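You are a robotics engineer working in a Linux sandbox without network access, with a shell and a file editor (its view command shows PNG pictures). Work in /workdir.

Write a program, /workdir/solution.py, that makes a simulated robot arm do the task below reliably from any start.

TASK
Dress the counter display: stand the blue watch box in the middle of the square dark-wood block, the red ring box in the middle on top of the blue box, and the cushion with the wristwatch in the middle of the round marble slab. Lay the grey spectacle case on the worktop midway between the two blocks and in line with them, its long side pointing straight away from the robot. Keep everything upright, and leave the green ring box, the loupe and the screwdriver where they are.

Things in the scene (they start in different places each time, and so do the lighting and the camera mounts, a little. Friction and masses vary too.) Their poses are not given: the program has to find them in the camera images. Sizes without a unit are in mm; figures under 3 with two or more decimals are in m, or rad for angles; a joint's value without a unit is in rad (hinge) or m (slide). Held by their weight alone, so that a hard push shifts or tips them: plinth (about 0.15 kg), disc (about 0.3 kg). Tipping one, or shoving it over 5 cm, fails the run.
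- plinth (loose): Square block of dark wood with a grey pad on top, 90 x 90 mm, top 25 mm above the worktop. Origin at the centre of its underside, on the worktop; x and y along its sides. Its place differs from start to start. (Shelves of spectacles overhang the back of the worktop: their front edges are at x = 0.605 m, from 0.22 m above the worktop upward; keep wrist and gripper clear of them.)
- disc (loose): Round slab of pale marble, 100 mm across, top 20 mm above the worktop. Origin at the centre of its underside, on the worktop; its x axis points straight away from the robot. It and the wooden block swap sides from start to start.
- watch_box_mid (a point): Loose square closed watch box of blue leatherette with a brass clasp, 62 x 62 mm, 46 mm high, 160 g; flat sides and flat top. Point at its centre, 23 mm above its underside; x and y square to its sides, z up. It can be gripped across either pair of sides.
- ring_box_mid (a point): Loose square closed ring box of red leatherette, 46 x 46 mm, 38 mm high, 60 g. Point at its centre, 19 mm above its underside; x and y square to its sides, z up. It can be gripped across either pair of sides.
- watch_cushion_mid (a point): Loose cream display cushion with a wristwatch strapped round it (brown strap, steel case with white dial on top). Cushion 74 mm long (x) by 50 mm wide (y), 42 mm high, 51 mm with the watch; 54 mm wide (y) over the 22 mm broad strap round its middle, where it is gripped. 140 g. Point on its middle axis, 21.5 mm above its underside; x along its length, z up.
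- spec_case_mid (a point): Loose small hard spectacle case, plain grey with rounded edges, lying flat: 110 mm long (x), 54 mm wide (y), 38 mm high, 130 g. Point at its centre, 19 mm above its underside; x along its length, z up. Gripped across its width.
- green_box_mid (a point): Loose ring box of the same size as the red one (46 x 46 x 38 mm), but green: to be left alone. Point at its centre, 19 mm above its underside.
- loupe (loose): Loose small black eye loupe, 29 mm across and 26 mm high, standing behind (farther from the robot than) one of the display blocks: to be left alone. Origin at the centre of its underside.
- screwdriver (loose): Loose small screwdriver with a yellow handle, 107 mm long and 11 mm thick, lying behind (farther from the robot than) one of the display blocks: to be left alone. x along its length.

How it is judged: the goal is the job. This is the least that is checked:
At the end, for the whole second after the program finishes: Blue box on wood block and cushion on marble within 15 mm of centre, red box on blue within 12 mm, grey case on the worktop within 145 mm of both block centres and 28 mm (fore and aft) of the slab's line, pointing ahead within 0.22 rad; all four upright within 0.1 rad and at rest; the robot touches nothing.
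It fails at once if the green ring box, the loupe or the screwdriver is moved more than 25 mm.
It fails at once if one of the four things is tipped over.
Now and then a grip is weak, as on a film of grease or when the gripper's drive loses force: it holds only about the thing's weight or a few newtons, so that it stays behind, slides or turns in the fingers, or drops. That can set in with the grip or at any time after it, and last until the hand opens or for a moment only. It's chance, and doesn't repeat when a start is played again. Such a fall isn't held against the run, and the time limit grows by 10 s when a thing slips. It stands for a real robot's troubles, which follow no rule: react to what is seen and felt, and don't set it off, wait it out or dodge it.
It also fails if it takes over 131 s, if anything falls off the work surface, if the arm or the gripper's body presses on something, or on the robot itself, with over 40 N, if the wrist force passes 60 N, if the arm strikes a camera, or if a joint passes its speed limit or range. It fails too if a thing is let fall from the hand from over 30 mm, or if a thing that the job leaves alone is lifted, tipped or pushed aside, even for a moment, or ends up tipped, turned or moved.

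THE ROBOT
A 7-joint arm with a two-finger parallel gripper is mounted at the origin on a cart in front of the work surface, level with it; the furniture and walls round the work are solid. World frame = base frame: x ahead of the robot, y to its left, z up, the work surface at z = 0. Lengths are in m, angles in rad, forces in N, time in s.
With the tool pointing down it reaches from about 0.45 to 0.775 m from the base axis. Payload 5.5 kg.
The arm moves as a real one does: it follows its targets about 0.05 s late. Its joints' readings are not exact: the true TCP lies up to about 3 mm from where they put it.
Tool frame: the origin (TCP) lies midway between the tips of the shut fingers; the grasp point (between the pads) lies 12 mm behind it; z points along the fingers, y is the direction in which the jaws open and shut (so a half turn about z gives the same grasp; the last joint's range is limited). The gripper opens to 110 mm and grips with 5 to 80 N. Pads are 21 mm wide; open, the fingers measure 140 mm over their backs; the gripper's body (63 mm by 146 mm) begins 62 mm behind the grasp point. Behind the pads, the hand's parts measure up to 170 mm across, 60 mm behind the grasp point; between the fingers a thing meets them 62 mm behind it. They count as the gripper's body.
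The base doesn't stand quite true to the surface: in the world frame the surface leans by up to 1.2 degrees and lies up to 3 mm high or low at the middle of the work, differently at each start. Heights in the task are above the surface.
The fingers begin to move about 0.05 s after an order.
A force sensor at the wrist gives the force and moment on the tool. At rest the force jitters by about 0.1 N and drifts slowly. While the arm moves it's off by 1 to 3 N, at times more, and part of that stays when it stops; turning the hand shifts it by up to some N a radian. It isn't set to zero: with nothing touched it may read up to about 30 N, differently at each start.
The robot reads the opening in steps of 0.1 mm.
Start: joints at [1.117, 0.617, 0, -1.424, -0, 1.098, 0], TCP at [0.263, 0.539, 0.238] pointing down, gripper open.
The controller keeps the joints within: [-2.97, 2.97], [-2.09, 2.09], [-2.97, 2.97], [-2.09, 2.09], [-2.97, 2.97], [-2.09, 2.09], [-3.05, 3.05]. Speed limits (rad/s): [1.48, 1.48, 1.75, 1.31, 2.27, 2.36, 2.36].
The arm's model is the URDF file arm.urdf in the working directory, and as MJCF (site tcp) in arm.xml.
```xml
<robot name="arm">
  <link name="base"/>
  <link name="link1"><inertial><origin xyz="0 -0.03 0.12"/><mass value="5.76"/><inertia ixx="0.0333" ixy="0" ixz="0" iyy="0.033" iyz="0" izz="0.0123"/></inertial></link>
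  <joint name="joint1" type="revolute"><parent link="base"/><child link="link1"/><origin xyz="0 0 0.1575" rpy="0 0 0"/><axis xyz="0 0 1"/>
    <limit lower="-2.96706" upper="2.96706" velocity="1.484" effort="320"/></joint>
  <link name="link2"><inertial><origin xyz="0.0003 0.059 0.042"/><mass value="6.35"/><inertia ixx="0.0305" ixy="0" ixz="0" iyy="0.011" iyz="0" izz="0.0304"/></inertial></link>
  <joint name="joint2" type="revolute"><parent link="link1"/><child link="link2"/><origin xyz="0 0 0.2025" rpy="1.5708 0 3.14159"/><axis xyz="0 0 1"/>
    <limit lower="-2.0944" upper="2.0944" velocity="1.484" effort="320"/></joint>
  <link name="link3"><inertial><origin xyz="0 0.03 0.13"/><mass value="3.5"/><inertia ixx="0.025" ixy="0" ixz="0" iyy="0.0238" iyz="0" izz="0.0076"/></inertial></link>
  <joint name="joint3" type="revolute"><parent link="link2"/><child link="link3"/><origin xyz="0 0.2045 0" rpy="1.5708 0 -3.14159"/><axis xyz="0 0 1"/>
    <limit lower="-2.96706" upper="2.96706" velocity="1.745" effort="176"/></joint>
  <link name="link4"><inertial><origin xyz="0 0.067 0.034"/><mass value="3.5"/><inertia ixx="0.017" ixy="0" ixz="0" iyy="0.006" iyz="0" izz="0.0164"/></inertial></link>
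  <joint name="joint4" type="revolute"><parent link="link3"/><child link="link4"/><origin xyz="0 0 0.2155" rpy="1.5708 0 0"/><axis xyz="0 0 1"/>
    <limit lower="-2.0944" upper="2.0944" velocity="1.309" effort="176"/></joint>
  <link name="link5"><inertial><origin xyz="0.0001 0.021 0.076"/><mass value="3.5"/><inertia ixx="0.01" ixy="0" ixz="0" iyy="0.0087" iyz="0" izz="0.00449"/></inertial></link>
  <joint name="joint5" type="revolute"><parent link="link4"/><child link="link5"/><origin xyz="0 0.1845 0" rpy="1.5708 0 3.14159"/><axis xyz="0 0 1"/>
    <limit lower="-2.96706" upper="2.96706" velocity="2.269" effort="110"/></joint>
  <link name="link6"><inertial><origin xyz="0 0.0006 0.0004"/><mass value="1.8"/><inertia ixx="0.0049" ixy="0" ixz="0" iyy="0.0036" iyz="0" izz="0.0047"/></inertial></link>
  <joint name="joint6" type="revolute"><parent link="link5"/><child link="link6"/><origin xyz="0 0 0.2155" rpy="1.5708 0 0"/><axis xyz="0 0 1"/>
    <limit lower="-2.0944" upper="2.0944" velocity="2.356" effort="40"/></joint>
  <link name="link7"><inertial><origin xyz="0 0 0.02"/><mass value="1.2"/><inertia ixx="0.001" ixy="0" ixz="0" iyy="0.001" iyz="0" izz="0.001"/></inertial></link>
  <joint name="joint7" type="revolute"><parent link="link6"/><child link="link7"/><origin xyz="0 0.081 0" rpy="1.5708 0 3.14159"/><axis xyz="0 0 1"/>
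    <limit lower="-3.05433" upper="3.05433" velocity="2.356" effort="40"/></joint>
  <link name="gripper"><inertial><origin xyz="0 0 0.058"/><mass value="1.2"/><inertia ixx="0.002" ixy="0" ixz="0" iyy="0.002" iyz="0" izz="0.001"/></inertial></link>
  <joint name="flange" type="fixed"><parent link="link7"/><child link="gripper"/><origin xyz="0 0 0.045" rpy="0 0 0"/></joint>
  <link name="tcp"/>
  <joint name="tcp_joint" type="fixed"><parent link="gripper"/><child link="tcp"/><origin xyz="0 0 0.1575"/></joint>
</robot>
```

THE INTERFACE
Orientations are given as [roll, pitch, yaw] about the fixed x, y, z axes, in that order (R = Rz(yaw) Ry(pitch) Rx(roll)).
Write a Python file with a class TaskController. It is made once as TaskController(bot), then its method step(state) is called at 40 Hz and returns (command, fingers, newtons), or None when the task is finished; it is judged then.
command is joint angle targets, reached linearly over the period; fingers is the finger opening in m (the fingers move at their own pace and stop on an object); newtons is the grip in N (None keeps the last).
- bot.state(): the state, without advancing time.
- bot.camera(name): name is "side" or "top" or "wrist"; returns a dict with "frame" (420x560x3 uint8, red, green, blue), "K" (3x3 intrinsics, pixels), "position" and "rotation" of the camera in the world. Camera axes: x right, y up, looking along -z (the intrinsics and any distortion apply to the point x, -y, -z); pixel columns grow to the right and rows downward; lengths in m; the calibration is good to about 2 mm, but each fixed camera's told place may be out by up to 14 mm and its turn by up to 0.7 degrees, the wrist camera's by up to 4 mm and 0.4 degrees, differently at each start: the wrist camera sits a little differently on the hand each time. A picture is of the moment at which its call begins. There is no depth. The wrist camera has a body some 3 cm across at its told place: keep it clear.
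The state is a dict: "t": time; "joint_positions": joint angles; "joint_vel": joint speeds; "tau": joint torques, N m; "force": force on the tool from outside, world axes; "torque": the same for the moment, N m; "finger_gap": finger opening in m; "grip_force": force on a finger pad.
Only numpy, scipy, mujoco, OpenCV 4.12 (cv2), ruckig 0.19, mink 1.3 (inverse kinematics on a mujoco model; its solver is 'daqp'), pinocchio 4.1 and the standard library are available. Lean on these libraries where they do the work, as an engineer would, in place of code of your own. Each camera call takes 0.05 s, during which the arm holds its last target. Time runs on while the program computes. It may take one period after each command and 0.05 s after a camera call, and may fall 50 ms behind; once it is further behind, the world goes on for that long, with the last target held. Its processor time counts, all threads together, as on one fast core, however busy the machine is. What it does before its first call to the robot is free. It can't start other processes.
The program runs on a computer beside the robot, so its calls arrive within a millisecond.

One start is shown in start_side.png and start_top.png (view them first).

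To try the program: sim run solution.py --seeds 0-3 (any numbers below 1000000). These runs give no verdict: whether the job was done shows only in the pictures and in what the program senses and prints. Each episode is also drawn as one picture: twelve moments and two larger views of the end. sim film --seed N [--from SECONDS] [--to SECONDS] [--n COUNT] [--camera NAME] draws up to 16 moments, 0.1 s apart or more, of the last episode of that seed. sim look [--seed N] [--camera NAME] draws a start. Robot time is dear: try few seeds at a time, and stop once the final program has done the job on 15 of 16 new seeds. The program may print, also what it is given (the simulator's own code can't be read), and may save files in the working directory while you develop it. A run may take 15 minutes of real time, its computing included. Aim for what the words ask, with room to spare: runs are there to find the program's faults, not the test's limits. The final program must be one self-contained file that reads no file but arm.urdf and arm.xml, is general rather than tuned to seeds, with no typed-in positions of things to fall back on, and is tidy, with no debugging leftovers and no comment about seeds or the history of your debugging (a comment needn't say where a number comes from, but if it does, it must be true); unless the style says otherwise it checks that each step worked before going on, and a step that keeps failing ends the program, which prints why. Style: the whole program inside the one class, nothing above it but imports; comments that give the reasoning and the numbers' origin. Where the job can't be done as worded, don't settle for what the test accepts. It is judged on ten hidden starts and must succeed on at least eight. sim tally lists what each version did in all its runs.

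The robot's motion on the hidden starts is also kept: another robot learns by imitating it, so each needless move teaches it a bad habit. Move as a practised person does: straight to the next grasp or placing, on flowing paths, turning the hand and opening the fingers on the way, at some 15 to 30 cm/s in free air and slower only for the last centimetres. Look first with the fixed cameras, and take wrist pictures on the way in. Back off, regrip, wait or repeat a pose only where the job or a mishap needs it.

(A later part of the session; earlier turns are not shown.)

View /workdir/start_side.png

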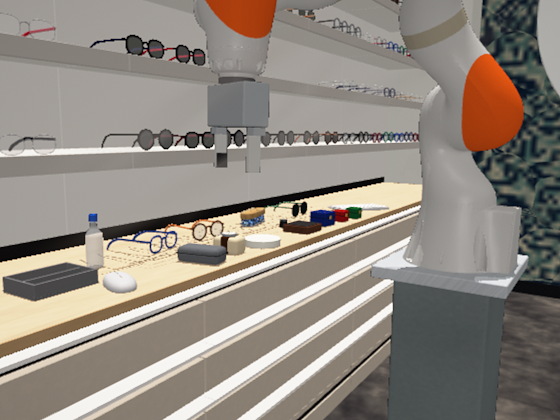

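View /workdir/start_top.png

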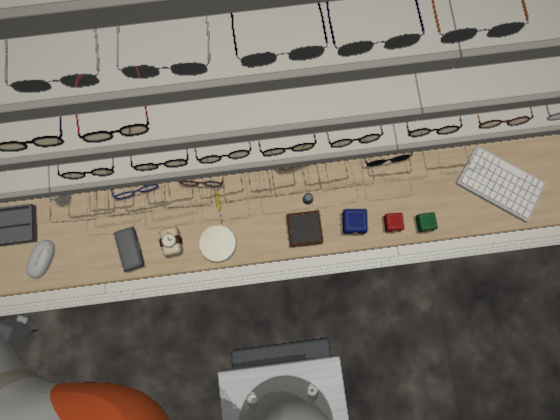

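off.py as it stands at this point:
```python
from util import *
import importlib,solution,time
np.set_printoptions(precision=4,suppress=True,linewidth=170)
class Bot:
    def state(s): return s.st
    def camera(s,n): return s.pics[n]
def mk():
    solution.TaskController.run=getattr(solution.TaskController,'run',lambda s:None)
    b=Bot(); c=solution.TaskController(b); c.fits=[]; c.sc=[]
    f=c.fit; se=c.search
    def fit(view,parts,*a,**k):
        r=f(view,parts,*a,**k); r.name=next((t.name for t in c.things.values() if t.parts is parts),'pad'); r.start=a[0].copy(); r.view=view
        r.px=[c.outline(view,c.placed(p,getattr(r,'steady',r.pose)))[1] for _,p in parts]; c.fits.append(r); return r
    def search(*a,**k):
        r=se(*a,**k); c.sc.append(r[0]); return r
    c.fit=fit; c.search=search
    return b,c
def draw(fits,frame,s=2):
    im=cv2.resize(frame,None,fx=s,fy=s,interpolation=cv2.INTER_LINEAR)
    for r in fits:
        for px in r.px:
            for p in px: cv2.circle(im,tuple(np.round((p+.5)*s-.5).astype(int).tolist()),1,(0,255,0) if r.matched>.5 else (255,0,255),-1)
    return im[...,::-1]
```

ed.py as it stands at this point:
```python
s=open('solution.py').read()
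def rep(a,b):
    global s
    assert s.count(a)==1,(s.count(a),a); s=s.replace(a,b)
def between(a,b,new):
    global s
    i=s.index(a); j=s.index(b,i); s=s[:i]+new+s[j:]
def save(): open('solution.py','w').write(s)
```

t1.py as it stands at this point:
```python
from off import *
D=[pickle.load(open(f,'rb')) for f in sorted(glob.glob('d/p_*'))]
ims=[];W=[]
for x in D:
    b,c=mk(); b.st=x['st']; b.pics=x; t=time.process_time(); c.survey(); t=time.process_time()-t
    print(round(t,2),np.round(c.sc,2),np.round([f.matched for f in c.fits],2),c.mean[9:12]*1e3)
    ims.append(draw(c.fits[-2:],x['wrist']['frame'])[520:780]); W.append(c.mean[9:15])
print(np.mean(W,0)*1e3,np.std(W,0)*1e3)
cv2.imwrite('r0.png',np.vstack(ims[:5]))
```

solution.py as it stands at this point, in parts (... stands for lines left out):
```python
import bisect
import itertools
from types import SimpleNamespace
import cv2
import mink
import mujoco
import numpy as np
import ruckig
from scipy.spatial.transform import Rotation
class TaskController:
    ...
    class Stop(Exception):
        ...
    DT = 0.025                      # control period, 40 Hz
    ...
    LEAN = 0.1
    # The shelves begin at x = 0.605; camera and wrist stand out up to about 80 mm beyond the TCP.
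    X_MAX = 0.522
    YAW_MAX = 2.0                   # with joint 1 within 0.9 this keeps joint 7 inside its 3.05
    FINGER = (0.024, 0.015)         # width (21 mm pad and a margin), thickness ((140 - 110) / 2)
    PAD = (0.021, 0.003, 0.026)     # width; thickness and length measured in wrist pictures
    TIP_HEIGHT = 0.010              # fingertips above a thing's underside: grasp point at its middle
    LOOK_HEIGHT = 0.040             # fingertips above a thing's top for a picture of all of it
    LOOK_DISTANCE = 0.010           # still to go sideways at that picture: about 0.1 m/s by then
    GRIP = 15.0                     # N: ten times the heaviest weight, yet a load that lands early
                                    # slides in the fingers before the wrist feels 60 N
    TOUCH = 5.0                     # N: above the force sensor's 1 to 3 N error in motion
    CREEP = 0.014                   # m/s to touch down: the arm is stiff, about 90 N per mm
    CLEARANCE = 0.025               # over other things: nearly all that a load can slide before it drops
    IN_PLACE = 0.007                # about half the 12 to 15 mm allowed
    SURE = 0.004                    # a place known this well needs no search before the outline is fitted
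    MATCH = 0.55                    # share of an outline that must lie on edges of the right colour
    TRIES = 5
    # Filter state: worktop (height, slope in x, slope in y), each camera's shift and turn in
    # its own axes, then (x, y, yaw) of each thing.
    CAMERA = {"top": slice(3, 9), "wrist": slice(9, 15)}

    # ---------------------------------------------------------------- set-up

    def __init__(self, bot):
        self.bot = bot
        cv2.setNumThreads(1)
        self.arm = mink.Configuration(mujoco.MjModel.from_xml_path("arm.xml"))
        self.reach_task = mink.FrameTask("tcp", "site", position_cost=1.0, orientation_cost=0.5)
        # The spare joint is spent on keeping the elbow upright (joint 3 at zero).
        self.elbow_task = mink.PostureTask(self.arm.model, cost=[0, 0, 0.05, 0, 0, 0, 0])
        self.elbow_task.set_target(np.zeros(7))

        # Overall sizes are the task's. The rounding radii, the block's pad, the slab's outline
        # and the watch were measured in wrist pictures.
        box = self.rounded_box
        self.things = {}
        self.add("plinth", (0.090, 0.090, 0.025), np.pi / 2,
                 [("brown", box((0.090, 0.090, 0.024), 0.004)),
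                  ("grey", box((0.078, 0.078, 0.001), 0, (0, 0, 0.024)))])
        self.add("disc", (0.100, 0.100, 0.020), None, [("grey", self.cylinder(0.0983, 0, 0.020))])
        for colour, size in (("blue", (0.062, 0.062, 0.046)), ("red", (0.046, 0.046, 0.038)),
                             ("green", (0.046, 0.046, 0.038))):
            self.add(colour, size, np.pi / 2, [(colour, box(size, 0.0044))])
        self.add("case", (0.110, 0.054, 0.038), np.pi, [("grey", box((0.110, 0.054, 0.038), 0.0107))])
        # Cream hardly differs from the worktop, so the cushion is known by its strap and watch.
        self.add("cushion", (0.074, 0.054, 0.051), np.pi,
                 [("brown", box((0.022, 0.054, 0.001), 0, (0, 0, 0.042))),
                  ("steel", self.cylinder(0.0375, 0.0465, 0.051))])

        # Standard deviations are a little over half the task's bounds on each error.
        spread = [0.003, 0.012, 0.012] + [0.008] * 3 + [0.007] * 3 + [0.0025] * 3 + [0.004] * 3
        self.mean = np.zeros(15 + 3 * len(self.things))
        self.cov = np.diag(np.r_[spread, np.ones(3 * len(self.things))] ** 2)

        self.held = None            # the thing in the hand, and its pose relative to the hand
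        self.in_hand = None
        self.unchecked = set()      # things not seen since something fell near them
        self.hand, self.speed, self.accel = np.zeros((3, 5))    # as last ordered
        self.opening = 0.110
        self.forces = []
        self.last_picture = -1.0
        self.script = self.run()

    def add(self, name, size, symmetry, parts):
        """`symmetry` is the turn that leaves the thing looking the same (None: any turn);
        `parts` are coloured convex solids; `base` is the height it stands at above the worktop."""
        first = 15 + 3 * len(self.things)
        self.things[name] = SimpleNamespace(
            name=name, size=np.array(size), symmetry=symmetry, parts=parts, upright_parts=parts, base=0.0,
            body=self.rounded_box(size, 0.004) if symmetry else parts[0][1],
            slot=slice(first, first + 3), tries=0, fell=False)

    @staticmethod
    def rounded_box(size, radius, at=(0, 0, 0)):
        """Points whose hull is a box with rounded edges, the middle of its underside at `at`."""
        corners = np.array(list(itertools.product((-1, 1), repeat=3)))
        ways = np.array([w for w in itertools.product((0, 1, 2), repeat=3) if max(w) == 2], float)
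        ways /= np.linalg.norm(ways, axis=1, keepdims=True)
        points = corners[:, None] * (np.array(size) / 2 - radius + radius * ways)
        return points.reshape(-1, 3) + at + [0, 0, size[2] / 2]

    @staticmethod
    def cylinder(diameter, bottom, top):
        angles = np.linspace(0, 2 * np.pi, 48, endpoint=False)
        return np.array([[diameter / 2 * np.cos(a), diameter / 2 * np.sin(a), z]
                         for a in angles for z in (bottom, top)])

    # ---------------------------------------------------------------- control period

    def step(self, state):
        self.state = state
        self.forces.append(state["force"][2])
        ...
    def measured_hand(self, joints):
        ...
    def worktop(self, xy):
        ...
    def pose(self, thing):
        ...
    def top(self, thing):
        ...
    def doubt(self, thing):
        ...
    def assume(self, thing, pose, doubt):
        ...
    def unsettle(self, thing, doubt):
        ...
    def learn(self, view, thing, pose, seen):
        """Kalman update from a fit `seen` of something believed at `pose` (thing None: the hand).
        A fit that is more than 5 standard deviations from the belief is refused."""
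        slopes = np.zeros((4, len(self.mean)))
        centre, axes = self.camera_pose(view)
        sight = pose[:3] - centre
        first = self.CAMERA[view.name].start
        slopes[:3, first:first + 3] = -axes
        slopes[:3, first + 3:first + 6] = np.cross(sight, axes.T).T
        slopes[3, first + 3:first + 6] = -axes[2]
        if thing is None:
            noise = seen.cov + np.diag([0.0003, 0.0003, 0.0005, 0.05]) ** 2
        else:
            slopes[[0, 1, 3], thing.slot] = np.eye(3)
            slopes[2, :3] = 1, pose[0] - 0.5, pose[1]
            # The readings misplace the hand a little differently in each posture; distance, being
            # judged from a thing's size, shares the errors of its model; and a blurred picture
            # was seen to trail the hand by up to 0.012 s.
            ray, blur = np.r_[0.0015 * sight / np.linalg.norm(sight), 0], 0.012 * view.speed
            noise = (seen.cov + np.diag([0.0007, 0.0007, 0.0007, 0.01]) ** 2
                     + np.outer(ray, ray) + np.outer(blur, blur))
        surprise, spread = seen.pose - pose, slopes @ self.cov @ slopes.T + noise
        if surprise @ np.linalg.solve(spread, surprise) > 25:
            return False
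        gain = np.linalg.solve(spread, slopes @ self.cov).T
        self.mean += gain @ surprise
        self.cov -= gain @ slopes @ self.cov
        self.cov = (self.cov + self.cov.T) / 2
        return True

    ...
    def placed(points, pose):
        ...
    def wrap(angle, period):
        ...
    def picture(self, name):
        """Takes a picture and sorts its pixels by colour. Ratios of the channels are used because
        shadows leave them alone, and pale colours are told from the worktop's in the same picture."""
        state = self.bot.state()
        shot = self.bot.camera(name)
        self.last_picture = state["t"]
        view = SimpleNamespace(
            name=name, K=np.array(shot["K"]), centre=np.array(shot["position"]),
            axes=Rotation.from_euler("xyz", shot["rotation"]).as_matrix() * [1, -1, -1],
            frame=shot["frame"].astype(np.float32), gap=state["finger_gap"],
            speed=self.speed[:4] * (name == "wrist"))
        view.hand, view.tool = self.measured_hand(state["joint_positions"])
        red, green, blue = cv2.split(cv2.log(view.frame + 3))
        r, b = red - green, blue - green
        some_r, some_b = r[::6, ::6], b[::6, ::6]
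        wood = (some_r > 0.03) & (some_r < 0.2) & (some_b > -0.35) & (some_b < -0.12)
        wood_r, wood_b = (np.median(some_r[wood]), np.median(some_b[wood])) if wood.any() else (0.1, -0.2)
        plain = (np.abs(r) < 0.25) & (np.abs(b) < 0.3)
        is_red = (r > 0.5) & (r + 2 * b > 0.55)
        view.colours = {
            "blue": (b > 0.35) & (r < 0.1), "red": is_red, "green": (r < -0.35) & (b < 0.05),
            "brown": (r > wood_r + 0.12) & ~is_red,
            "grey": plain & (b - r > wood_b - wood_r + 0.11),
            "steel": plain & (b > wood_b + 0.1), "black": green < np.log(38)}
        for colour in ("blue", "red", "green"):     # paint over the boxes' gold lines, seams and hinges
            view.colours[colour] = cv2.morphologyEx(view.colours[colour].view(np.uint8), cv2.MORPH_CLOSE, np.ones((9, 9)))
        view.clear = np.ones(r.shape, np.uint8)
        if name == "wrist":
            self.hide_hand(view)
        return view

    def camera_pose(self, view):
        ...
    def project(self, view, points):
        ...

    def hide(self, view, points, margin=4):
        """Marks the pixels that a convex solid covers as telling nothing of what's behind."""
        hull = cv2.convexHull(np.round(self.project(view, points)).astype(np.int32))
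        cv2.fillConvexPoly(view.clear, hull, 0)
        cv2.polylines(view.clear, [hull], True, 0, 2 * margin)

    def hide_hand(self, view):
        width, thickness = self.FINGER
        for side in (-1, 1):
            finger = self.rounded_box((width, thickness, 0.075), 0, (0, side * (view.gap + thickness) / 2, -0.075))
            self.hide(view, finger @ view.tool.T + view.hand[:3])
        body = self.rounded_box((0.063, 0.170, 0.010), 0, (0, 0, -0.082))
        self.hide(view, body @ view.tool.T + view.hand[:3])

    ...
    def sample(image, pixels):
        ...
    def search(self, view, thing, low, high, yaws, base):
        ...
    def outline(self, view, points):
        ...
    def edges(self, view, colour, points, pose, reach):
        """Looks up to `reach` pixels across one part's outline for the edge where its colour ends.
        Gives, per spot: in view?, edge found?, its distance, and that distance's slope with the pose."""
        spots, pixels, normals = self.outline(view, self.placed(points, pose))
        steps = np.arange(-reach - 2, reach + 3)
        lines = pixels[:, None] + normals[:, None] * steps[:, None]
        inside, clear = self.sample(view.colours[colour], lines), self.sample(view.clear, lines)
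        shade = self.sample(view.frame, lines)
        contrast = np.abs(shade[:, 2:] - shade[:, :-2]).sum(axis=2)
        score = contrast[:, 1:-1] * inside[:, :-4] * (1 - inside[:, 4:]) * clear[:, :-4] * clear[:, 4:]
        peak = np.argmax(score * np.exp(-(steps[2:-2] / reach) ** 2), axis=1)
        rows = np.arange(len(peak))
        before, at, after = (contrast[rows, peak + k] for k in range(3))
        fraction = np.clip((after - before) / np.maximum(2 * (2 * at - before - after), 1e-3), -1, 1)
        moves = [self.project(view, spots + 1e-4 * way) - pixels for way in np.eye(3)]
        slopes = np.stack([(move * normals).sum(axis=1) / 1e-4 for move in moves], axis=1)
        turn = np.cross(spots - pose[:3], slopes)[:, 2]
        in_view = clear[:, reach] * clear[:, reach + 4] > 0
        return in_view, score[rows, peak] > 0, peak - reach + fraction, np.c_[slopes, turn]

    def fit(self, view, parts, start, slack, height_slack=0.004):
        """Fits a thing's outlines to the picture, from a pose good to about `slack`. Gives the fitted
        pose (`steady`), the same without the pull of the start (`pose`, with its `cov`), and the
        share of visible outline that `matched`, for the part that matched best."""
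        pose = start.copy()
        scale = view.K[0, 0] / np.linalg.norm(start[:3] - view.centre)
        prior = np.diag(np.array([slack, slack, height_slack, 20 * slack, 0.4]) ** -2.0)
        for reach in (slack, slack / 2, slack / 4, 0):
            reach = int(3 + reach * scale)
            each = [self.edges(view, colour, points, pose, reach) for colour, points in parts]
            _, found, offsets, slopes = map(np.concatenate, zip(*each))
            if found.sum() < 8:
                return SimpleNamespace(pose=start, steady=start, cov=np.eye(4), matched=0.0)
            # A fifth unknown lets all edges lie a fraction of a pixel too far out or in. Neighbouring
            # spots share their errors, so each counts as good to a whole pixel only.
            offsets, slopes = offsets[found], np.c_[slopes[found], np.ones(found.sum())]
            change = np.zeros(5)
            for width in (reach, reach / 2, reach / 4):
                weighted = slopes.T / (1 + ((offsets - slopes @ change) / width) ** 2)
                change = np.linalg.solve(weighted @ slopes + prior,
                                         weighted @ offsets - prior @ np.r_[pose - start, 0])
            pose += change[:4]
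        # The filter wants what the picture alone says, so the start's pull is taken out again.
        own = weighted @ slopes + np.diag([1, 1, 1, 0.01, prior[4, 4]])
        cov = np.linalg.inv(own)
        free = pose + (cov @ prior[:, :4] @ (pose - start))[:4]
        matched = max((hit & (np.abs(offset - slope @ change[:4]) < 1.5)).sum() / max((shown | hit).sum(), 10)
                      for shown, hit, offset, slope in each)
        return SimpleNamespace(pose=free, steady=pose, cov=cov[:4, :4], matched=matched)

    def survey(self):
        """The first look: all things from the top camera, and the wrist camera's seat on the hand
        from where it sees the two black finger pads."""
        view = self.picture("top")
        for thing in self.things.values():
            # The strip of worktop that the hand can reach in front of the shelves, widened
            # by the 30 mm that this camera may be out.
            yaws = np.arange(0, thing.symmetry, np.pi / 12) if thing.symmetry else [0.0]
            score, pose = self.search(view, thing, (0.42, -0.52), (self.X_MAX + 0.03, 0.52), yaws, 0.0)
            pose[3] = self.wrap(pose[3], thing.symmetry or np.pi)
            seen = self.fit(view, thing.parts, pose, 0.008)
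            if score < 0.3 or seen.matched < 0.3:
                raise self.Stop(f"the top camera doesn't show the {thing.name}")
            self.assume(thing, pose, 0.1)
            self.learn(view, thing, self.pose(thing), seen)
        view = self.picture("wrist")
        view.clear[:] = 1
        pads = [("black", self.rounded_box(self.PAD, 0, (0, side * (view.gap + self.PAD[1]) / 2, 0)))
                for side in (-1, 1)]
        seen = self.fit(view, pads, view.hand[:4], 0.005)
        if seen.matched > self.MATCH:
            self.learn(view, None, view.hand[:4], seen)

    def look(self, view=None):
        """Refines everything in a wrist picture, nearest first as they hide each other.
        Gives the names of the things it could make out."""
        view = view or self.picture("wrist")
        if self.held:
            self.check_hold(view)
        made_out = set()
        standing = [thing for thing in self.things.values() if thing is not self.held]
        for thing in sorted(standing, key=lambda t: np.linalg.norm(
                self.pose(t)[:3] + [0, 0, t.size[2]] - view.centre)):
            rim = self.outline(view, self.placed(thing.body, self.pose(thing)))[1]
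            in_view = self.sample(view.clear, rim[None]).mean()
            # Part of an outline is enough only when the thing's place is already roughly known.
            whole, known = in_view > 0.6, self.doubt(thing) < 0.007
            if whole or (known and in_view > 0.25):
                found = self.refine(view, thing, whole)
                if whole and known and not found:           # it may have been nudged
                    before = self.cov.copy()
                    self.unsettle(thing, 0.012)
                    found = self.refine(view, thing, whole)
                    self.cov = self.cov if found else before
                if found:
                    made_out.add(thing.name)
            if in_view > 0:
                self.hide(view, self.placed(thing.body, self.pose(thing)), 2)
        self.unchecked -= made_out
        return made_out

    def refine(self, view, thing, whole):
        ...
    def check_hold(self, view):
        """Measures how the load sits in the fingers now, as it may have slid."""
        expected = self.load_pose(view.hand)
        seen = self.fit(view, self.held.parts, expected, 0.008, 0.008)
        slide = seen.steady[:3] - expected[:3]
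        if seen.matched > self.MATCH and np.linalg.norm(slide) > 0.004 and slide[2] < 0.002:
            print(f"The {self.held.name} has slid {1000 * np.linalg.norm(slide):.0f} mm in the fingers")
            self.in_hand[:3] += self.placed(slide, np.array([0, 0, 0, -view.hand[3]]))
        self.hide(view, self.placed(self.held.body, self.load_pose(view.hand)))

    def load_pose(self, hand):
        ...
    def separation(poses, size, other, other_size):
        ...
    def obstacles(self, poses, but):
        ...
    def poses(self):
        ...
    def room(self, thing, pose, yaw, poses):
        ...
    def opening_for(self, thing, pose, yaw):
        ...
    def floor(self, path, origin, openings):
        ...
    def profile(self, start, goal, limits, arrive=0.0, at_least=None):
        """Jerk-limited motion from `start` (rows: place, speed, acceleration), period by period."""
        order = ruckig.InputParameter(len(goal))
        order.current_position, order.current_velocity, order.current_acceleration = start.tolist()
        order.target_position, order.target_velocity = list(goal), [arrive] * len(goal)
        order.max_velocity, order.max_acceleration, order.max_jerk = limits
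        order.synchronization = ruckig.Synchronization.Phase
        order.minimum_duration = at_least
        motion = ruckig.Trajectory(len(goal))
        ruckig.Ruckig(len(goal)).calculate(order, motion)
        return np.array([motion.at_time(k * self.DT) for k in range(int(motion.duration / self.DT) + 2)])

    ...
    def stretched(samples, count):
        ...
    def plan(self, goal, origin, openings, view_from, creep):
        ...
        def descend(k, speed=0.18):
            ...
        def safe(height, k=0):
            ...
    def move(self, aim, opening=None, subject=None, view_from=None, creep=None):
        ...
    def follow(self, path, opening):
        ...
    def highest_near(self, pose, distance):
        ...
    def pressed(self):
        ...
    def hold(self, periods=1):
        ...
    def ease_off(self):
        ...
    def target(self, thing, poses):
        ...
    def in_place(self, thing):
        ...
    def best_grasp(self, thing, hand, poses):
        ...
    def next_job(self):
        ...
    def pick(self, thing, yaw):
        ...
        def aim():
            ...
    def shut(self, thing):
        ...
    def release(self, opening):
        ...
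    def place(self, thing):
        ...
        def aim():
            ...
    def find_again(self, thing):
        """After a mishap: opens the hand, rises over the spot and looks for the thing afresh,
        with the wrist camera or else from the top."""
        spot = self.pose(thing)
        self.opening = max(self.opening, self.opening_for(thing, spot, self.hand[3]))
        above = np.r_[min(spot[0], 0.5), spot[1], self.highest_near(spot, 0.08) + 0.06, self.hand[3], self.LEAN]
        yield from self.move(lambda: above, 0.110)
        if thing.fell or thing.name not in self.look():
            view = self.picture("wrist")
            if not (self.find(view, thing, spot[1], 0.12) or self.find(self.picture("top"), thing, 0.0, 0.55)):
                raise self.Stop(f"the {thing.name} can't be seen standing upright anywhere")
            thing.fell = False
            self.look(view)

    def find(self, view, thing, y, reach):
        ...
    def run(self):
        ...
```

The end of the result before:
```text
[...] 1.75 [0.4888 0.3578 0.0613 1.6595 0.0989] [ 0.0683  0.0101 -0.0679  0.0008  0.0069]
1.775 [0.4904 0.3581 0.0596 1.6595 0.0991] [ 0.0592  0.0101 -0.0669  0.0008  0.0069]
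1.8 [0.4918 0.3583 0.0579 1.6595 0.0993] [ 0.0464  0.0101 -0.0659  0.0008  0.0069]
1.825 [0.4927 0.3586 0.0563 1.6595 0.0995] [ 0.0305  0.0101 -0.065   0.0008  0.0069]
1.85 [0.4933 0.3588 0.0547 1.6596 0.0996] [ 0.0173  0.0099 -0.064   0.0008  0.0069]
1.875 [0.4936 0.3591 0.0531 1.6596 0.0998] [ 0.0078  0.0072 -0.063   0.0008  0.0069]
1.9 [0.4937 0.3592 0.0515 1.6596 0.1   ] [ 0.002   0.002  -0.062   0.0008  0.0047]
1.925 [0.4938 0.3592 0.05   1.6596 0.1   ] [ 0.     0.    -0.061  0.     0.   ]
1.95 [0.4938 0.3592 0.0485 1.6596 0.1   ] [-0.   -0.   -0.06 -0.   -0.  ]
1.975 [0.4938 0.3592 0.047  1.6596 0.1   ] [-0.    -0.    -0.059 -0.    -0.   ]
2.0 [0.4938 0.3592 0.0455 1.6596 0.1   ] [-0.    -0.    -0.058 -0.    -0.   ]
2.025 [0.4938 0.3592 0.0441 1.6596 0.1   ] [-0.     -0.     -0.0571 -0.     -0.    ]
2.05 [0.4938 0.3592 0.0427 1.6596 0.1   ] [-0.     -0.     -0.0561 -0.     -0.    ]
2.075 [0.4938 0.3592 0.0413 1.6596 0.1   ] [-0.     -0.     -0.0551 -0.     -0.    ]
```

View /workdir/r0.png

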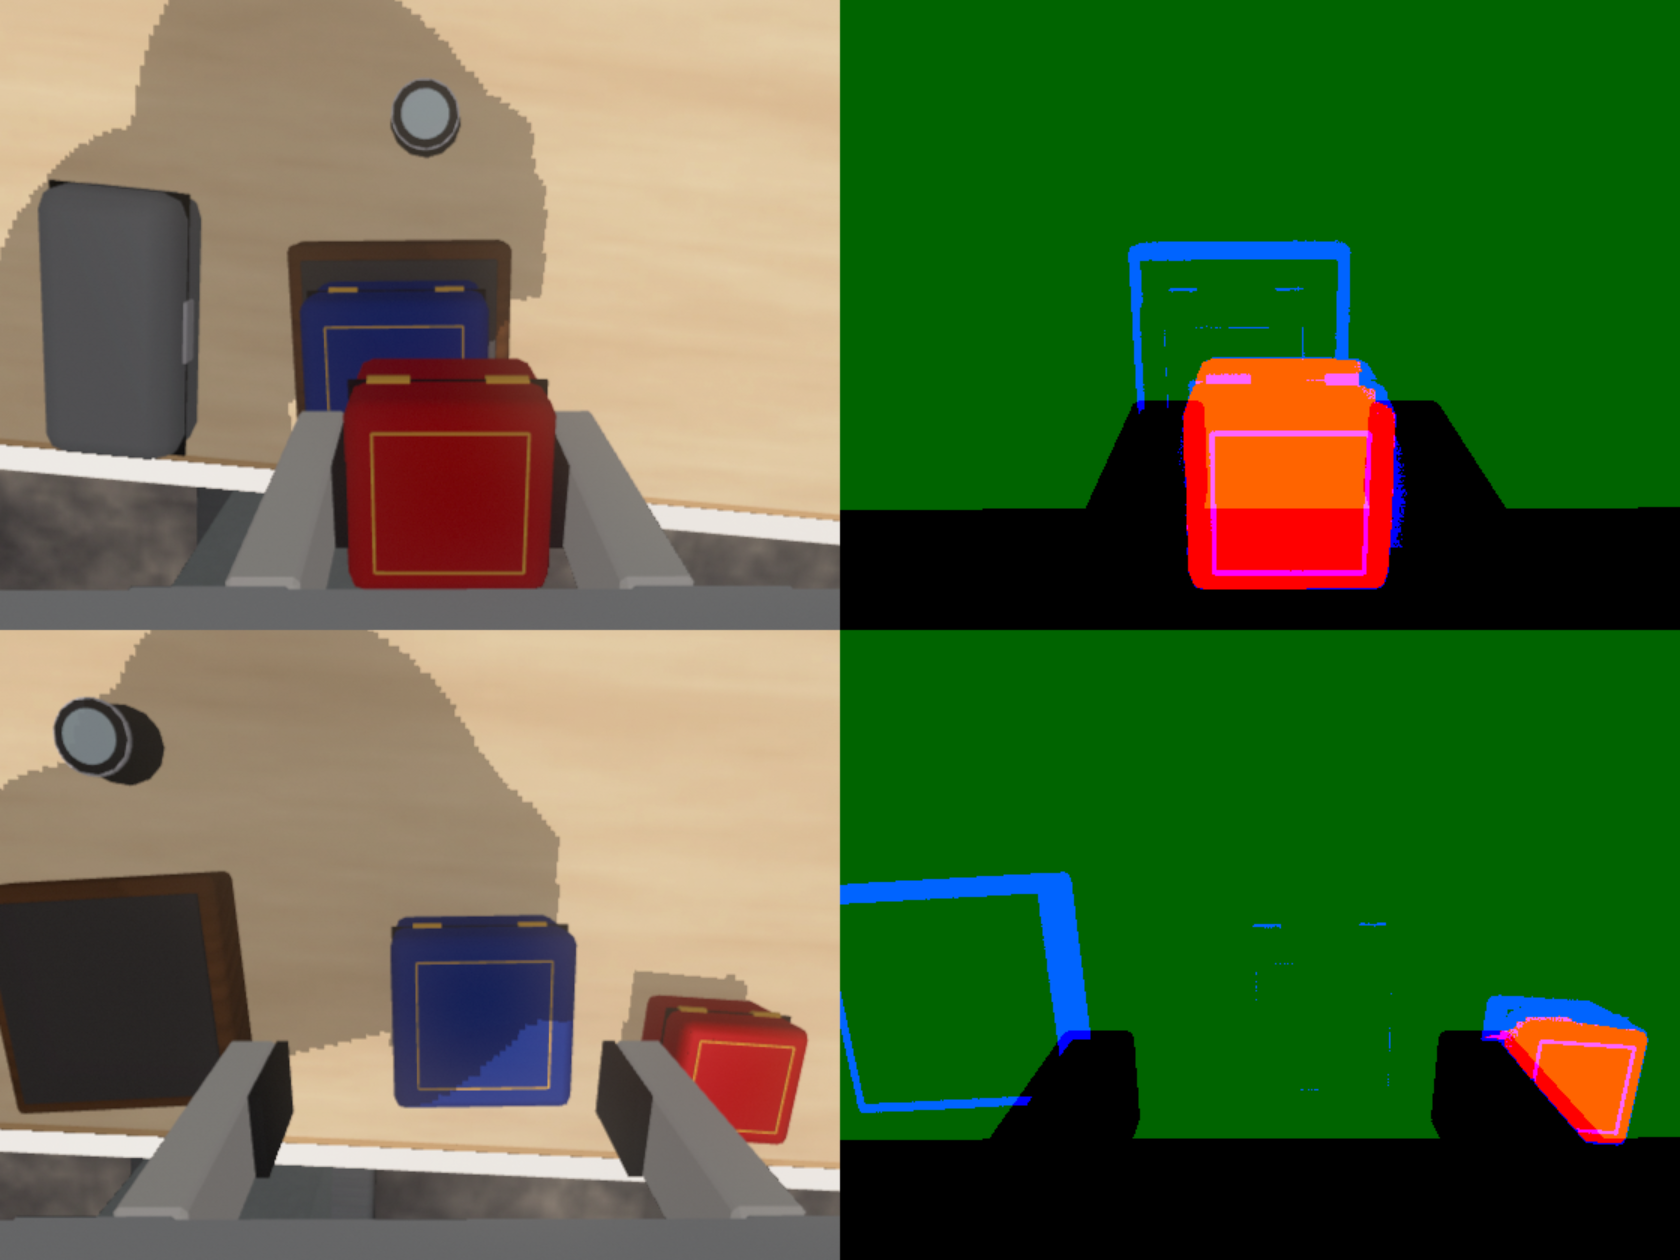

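```bash
cd /workdir; cat > t6.py <<'E'
from off import *
b,c=mk()
rng=np.random.default_rng(0)
for sp in np.arange(0.18, 0.05, -0.02):
    print(round(sp,2),[len(c.profile(np.array([[.0854],[-.0789],[a]]),[.0029],([sp],[.9],[8.]))) for a in(-.3,-.13,-.1,0,.1)])
import ruckig
o=ruckig.InputParameter(1); print(o.minimum_duration)
E
python t6.py
```

```text
0.18 [28, 28, 28, 29, 29]
0.16 [29, 30, 30, 30, 30]
0.14 [31, 32, 32, 32, 32]
0.12 [35, 35, 35, 35, 35]
0.1 [39, 39, 39, 39, 40]
0.08 [47, 47, 47, 47, 47]
0.06 [60, 60, 60, 61, 61]
None
```

```bash
cd /workdir; cat > t6.py <<'E'
from off import *
b,c=mk()
rng=np.random.default_rng(0)
for mode in('same','lower','slack'):
  bad=0;N=0
  for i in range(3000):
    P=c.profile(np.array([[rng.uniform(.06,.13)],[0],[0]]),[.01],([.18],[.9],[8.])); st=P[rng.integers(3,14)]
    sp={'same':.18,'lower':rng.choice(np.arange(.16,.05,-.02)),'slack':.181}[mode]; g=.01+rng.normal()*.003
    Q=c.profile(st,[g],([sp],[.9],[8.])); N+=1
    if len(Q)*.025>abs(st[0,0]-g)/sp+.55:
        bad+=1
        if bad<3: print(st.T,sp,len(Q),Q[::4,1,0])
  print(mode,bad,N)
D=pickle.load(open('d/r_17992186492986.pkl','rb'))
for l in D['log']:
    if 18.2<l['t']<18.7: print(round(l['t'],3),l['hand'],l['speed'])
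E
python t6.py
```

```text
[[ 0.1036 -0.1794 -0.1   ]] 0.18 45 [-0.1794 -0.1668 -0.1497 -0.1326 -0.1154 -0.0983 -0.0812 -0.064  -0.0469 -0.0297 -0.0126 -0.    ]
[[ 0.0958 -0.1794 -0.1   ]] 0.18 43 [-0.1794 -0.1662 -0.148  -0.1298 -0.1116 -0.0935 -0.0753 -0.0571 -0.0389 -0.0208 -0.0026]
same 7 3000
lower 0 3000
slack 0 3000
18.225 [ 0.4759 -0.425   0.0842  0.0208  0.1   ] [-0.0018 -0.1488 -0.1644  0.0099  0.    ]
18.25 [ 0.4758 -0.4285  0.0799  0.021   0.1   ] [-0.0016 -0.1288 -0.1744  0.0085  0.    ]
18.275 [ 0.4758 -0.4314  0.0755  0.0212  0.1   ] [-0.0013 -0.1088 -0.1794  0.0072  0.    ]
18.3 [ 0.4758 -0.4339  0.071   0.0214  0.1   ] [-0.0015 -0.0888 -0.1794  0.0107  0.    ]
18.375 [ 0.4757 -0.4359  0.0666  0.0217  0.1   ] [-0.0015 -0.0688 -0.1745  0.0107  0.    ]
18.4 [ 0.4757 -0.4374  0.0623  0.0219  0.1   ] [-0.0015 -0.0489 -0.1679  0.0107  0.    ]
18.425 [ 0.4756 -0.4384  0.0582  0.0222  0.1   ] [-0.0015 -0.0316 -0.1613  0.0107  0.    ]
18.45 [ 0.4756 -0.439   0.0542  0.0225  0.1   ] [-0.0015 -0.018  -0.1547  0.0107  0.    ]
18.475 [ 0.4756 -0.4393  0.0505  0.0227  0.1   ] [-0.0015 -0.0082 -0.1482  0.0107  0.    ]
18.5 [ 0.4755 -0.4394  0.0468  0.023   0.1   ] [-0.0015 -0.0022 -0.1416  0.0107  0.    ]
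18.525 [ 0.4755 -0.4394  0.0434  0.0232  0.1   ] [-0.0005  0.0001 -0.135   0.0027  0.    ]
18.55 [ 0.4755 -0.4394  0.0401  0.0232  0.1   ] [ 0.      0.     -0.1285 -0.      0.    ]
18.575 [ 0.4755 -0.4394  0.037   0.0232  0.1   ] [ 0.      0.     -0.1219 -0.      0.    ]
18.6 [ 0.4755 -0.4394  0.034   0.0232  0.1   ] [ 0.      0.     -0.1153 -0.      0.    ]
18.625 [ 0.4755 -0.4394  0.0312  0.0232  0.1   ] [ 0.      0.     -0.1087 -0.      0.    ]
18.65 [ 0.4755 -0.4394  0.0286  0.0232  0.1   ] [ 0.      0.     -0.1022 -0.      0.    ]
18.675 [ 0.4755 -0.4394  0.0261  0.0232  0.1   ] [ 0.      0.     -0.0956 -0.      0.    ]
```

```bash
cd /workdir; python - <<'E'
from ed import *
import ed
rep("        order.max_velocity, order.max_acceleration, order.max_jerk = limits\n",
"        # Ruckig can miss the quickest profile when the start is exactly on course for the speed limit.\n        order.max_velocity = list(limits[0] + 0.01 * np.abs(start[1]))\n        order.max_acceleration, order.max_jerk = limits[1:]\n")
rep("LOOK_DISTANCE = 0.010           # still to go sideways at that picture: about 0.1 m/s by then","LOOK_DISTANCE = 0.003           # still to go sideways at that picture: under 0.1 m/s by then")
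# state: blur lag
rep('''its own axes, then (x, y, yaw) of each thing.
    CAMERA = {"top": slice(3, 9), "wrist": slice(9, 15)}''','''its own axes, the time by which a blurred picture trails the hand, then each thing's (x, y, yaw).
    CAMERA = {"top": slice(3, 9), "wrist": slice(9, 15)}
    TRAIL = 15''')
rep("first = 15 + 3","first = self.TRAIL + 1 + 3")
between("        # Standard deviations are a","        self.cov = np.diag",'''        # Standard deviations are a little over half the task's bounds on each error. Pictures
        # were seen to trail by 0 to 0.02 s, depending on the start.
        spread = [0.003, 0.012, 0.012] + [0.008] * 3 + [0.007] * 3 + [0.0025] * 3 + [0.004] * 3 + [0.008]
        self.mean = np.zeros(len(spread) + 3 * len(self.things))
        self.mean[self.TRAIL] = 0.007
''')
between("            # The readings misplace","        surprise, spread",'''            slopes[:, self.TRAIL] = np.r_[self.sweep(view, pose[:3]), view.speed[3]]
            # The readings misplace the hand a little differently in each posture, and distance,
            # being judged from a thing's size, shares the errors of its model.
            ray, blur = np.r_[0.0015 * sight / np.linalg.norm(sight), 0], 0.005 * slopes[:, self.TRAIL]
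            noise = (seen.cov + np.diag([0.0007, 0.0007, 0.0007, 0.01]) ** 2
                     + np.outer(ray, ray) + np.outer(blur, blur))
''')
rep("        surprise, spread = seen.pose - pose, slopes @ self.cov @ slopes.T + noise\n","        surprise = seen.pose - pose - slopes[:, self.TRAIL] * self.mean[self.TRAIL]\n        spread = slopes @ self.cov @ slopes.T + noise\n")
rep(',\n            speed=self.speed[:4] * (name == "wrist"))',')')
rep('''        red, green, blue = cv2.split''','''        soon = self.measured_hand(state["joint_positions"] + 0.001 * state["joint_vel"])[0]
        view.speed = (soon - view.hand) / 0.001 * (name == "wrist")
        red, green, blue = cv2.split''')
rep("        is_red = (r > 0.5) & (r + 2 * b > 0.55)\n","")
rep('''"red": is_red, "green"''','''"red": (r > 0.5) & (r + 3 * b > -0.1),\n            "green"''')
rep('''(b < 0.05),
            "brown": (r > wood_r + 0.12) & ~is_red,''','''(b < 0.05), "brown": (r > wood_r + 0.12) & (r + 2 * b < 0.55),''')
rep('''        if name == "wrist":
            self.hide_hand(view)
''','''        if name == "wrist":         # the gripper's body fills the foot of the picture
            self.hide(view, self.rounded_box((0.063, 0.170, 0.010), 0, (0, 0, -0.093)) @ view.tool.T + view.hand[:3])
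''')
rep("        view.clear[:] = 1\n","")
rep("def hide_hand(","def hide_fingers(")
rep('''        body = self.rounded_box((0.063, 0.170, 0.010), 0, (0, 0, -0.082))
        self.hide(view, body @ view.tool.T + view.hand[:3])
''','''
    @staticmethod
    def sweep(view, points):
        """Velocity that points would have if they moved with the camera."""
        return view.speed[:3] + np.cross([0, 0, view.speed[3]], points - view.hand[:3])
''')
rep("            self.check_hold(view)\n","            self.check_hold(view)\n        self.hide_fingers(view)\n")
rep('''        expected = self.load_pose(view.hand)
        seen = self.fit(view, self.held.parts, expected, 0.008, 0.008)
''','''        expected = self.load_pose(view.hand)
        if self.held.name == "case":            # as grey as the fingers, which would pass for it
            self.hide_fingers(view)
        carried = SimpleNamespace(**{**vars(view), "speed": np.zeros(5)})
        seen = self.fit(carried, self.held.parts, expected, 0.008, 0.008)
''')
rep('''            view = self.picture("wrist")
            if not (''','''            view = self.picture("wrist")
            self.hide_fingers(view)
            if not (''')
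rep("its distance, and that distance's slope with the pose.","its distance, and that distance's slopes with\n        the pose and with the two kinds of bias that fit() allows for.")
rep("        return in_view, score[rows, peak] > 0, peak - reach + fraction, np.c_[slopes, turn]",
"        smear = np.abs((slopes * self.sweep(view, spots)).sum(axis=1))      # pixels per second\n        return in_view, score[rows, peak] > 0, peak - reach + fraction, np.c_[slopes, turn, np.ones(len(turn)), smear]")
rep("20 * slack, 0.4])","20 * slack, 0.4, 0.008])")
between("            # A fifth unknown","            for width in",'''            # Two more unknowns let the edges lie too far out or in: all by a fraction of a pixel,
            # and the blurred ones by more. Neighbouring spots share their errors, so each counts
            # as good to a whole pixel only.
            offsets, slopes = offsets[found], slopes[found]
            change = np.zeros(6)
''')
rep("np.r_[pose - start, 0])","np.r_[pose - start, 0, 0])")
rep("np.diag([1, 1, 1, 0.01, prior[4, 4]])","np.diag([1, 1, 1, 0.01, prior[4, 4], prior[5, 5]])")
between("        matched = max((hit","        return SimpleNamespace(pose=free",'''        matched = max((hit & (np.abs(offset - slope @ change) < 1.5 + 0.01 * slope[:, 5])).sum()
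                      / max((shown | hit).sum(), 10) for shown, hit, offset, slope in each)
''')
save()
E
cat > t7.py <<'E'
# refit all recorded wrist pictures from their recorded start poses
from off import *
import sys
np.set_printoptions(precision=1)
for f in sys.argv[1:]:
  D=pickle.load(open(f,'rb')); b,c=mk(); c.mean[:15]=D['mean'][:15]
  for p in D['pics'][2:-2]:
    b.st=p['st']; b.pics={'wrist':p}; v=c.picture('wrist')
    for r in p['fits']:
        if r['name'] not in c.things: continue
        t=c.things[r['name']]; sp=v.speed.copy()
        if r['held']: v.speed=sp*0
        if not r['held'] or t.name=='case': c.hide_fingers(v)
        s=c.fit(v,t.parts,r['start'],.008,.008); v.speed=sp
        c.hide(v,c.placed(t.body,s.steady))
        if np.abs(s.steady-r['pose'])[:3].max()>.002 or s.matched<.7: print('%.2f'%p['st']['t'],t.name,r['held'],(r['pose']-r['start'])*1e3,'%.2f'%r['matched'],'->',(s.steady-r['start'])*1e3,'%.2f'%s.matched,np.sqrt(np.diag(s.cov))*1e3,sp[:3]*1e3)
E
python t7.py d/r_17992186492986.pkl d/r_17992186453459.pkl; python t1.py | cut -c1-130 | head -16
```

```text
1.38 blue False [-2.   1.6 -8.4  2. ] 0.94 -> [-2.9  3.  -4.3  2. ] 0.99 [0.4 0.7 1.9 5. ] [ 125.3 -121.5  -48.7]
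7.53 plinth False [ -2.1  -1.1  -5.  -16.4] 1.00 -> [ -0.7   1.3  -1.9 -10.8] 0.86 [0.6 1.  1.3 3.4] [  11.5  110.9 -175.3]
9.80 blue False [-0.3 -0.8 -6.9 -7.8] 0.72 -> [ 1.2 -5.2  3.3 -5.4] 0.81 [0.5 0.7 1.3 4.8] [ -12.9 -154.3 -175.7]
9.80 plinth False [-0.1  0.9 -8.3 -1.5] 0.93 -> [ 0.6 -1.2 -2.6  3.5] 1.00 [0.5 0.9 2.3 3.8] [ -12.9 -154.3 -175.7]
12.35 cushion False [  1.   -2.7  -8.2 -16.9] 0.47 -> [ -1.   -3.5 -14.5 -18.7] 0.83 [1.1 0.5 3.4 7.4] [   6.7 -143.   -86.9]
12.35 cushion False [ -3.9  -1.3 -10.2 -16.9] 0.44 -> [0. 0. 0. 0.] 0.00 [1000. 1000. 1000. 1000.] [   6.7 -143.   -86.9]
12.35 green False [  0.8  -3.5  -4.2 -16.3] 0.95 -> [  1.5  -1.2  -1.3 -11.5] 0.97 [0.8 1.6 2.7 7.7] [   6.7 -143.   -86.9]
15.53 cushion True [ 0.6  0.3  1.3 -5.8] 0.89 -> [-0.9 -0.1 -2.  -6. ] 0.93 [0.3 0.1 0.6 5.6] [ -12.4  150.6 -105.5]
15.53 disc False [  0.1   2.7  -2.1 -11.7] 0.88 -> [ 0.3  2.7 -0.1 12.4] 0.95 [ 0.5  0.3  2.2 54.3] [ -12.4  150.6 -105.5]
15.53 case False [ 0.1  2.7 -2.6  3.1] 1.00 -> [ 0.3  1.6 -0.1  0.6] 0.93 [0.3 1.5 1.7 4.5] [ -12.4  150.6 -105.5]
18.30 red False [-1.2 -0.9 -4.6  4.2] 0.97 -> [ 0.2 -0.1  0.9  9.2] 1.00 [0.6 0.2 1.9 5.8] [  -3.8 -143.6 -167.4]
18.30 green False [ -2.    2.2 -10.4  22.2] 0.80 -> [ 0.4 -1.1  1.7  7.3] 0.86 [0.5 0.7 2.1 7.5] [  -3.8 -143.6 -167.4]
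21.80 plinth False [ 0.2  1.3 -4.   5.4] 1.00 -> [0.4 1.1 0.4 3. ] 0.97 [0.6 0.4 4.  3.9] [  2.4 156.7 -62.8]
21.80 case False [ 0.4 -2.6 -6.9 -3.1] 0.70 -> [ 0.4  0.3  1.4 -3.9] 0.81 [0.3 1.2 3.  3.8] [  2.4 156.7 -62.8]
3.58 cushion True [0.7 0.2 0.6 5.3] 0.88 -> [-0.4  0.2 -2.2 10.4] 0.90 [0.3 0.1 0.6 5.3] [   1.6 -155.9  -64.3]
8.38 disc False [-0.2 -0.7  2.6 12.7] 1.00 -> [ 0.3 -2.4  6.  -1.6] 1.00 [ 0.5  1.2  2.8 52.4] [  -7.3 -155.1 -182.4]
10.80 red False [-11.9 -15.4 -22.  -13.1] 0.60 -> [ 0.9  1.   0.6 -2.4] 0.96 [1.  1.5 2.6 8.5] [   3.3 -157.4  -87. ]
12.60 plinth False [0.2 0.2 0.9 1.3] 1.00 -> [0.5 0.1 3.3 1.5] 1.00 [0.4 0.2 2.3 3. ] [ -4.7 144.4 -63.9]
15.05 green False [-1.6 -2.5 -4.1 12.8] 0.57 -> [-1.9 -3.3 -5.4 14.1] 0.59 [0.6 1.5 2.4 8.2] [ -11.5 -154.  -166.4]
17.32 red True [ -2.9   0.9 -10.1  -0.3] 0.86 -> [-0.   0.3  0.3  0.3] 0.98 [0.4 0.1 0.7 4.6] [ 11.2 155.5 -64.4]
17.32 plinth False [ 0.3 -0.2  0.7  0.7] 1.00 -> [ 0.5 -0.3  3.4  0.5] 0.98 [0.5 0.2 3.1 3.4] [ 11.2 155.5 -64.4]
0.09 [0.66 1.   0.96 0.98 0.93 0.88 0.72] [1.   1.   0.94 1.   0.96 1.   0.87 1.  ] [ 1.0702 -2.4028 -1.1731]
0.09 [0.68 0.99 0.94 0.95 0.92 0.92 0.44] [1.   0.97 0.97 1.   1.   0.95 0.8  1.  ] [ 4.1468 -1.419   0.2818]
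0.1 [0.76 0.99 0.95 0.95 0.97 0.95 0.7 ] [1.   1.   0.97 1.   1.   0.95 0.93 1.  ] [ 0.5341 -1.9852  0.5043]
0.09 [0.78 0.99 0.97 0.94 0.95 0.95 0.63] [1.   1.   1.   1.   1.   1.   0.93 1.  ] [ 1.5607 -0.0306  1.6895]
0.09 [0.67 0.98 0.94 0.94 0.94 0.97 0.68] [1.   1.   1.   1.   1.   1.   0.87 1.  ] [ 0.703   3.0951 -0.7276]
0.09 [0.71 0.99 0.98 0.94 0.93 0.92 0.73] [1.   1.   1.   1.   1.   0.98 0.93 1.  ] [ 1.5752  1.6051 -2.5179]
0.09 [0.61 0.99 0.9  0.88 0.71 0.93 0.57] [0.88 1.   0.84 0.88 0.83 1.   0.93 1.  ] [ 0.5479 -0.6094  2.7202]
0.1 [0.69 0.99 0.9  0.96 0.98 0.9  0.7 ] [1.   1.   0.97 1.   1.   1.   0.93 1.  ] [ 2.6593 -0.2118  0.9828]
0.09 [0.74 0.99 0.94 0.93 0.96 0.97 0.63] [1.   0.97 0.97 1.   0.96 1.   0.87 1.  ] [ 0.0919 -0.0415  1.118 ]
0.09 [0.71 0.99 0.96 0.95 0.96 0.98 0.71] [1.   1.   1.   1.   1.   1.   0.87 1.  ] [ 2.8585 -0.9263  0.6156]
0.09 [0.66 0.99 0.9  0.96 0.95 0.89 0.6 ] [0.82 1.   1.   1.   1.   1.   0.87 1.  ] [ 4.0125 -1.5181 -2.3703]
0.09 [0.7  0.99 0.89 0.96 0.98 0.96 0.71] [1.   0.97 1.   1.   0.96 1.   0.8  1.  ] [ 0.4932 -2.3614 -1.9401]
0.09 [0.64 0.99 0.97 0.92 0.96 0.94 0.63] [1.   1.   1.   1.   0.96 1.   0.93 1.  ] [1.9633 0.7461 2.727 ]
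0.09 [0.66 0.97 0.95 0.98 0.94 0.92 0.7 ] [1.   1.   0.94 1.   1.   1.   0.87 0.9 ] [ 2.2807 -0.814  -3.1374]
0.09 [0.69 0.99 0.9  0.94 0.8  0.92 0.4 ] [1.   1.   0.91 0.96 0.79 1.   1.   1.  ] [-0.2972 -0.3097  1.7212]
0.09 [0.6  0.99 0.85 0.88 0.78 0.87 0.61] [0.98 1.   0.81 0.75 0.88 1.   0.93 1.  ] [5.0342 0.1568 2.6025]
```

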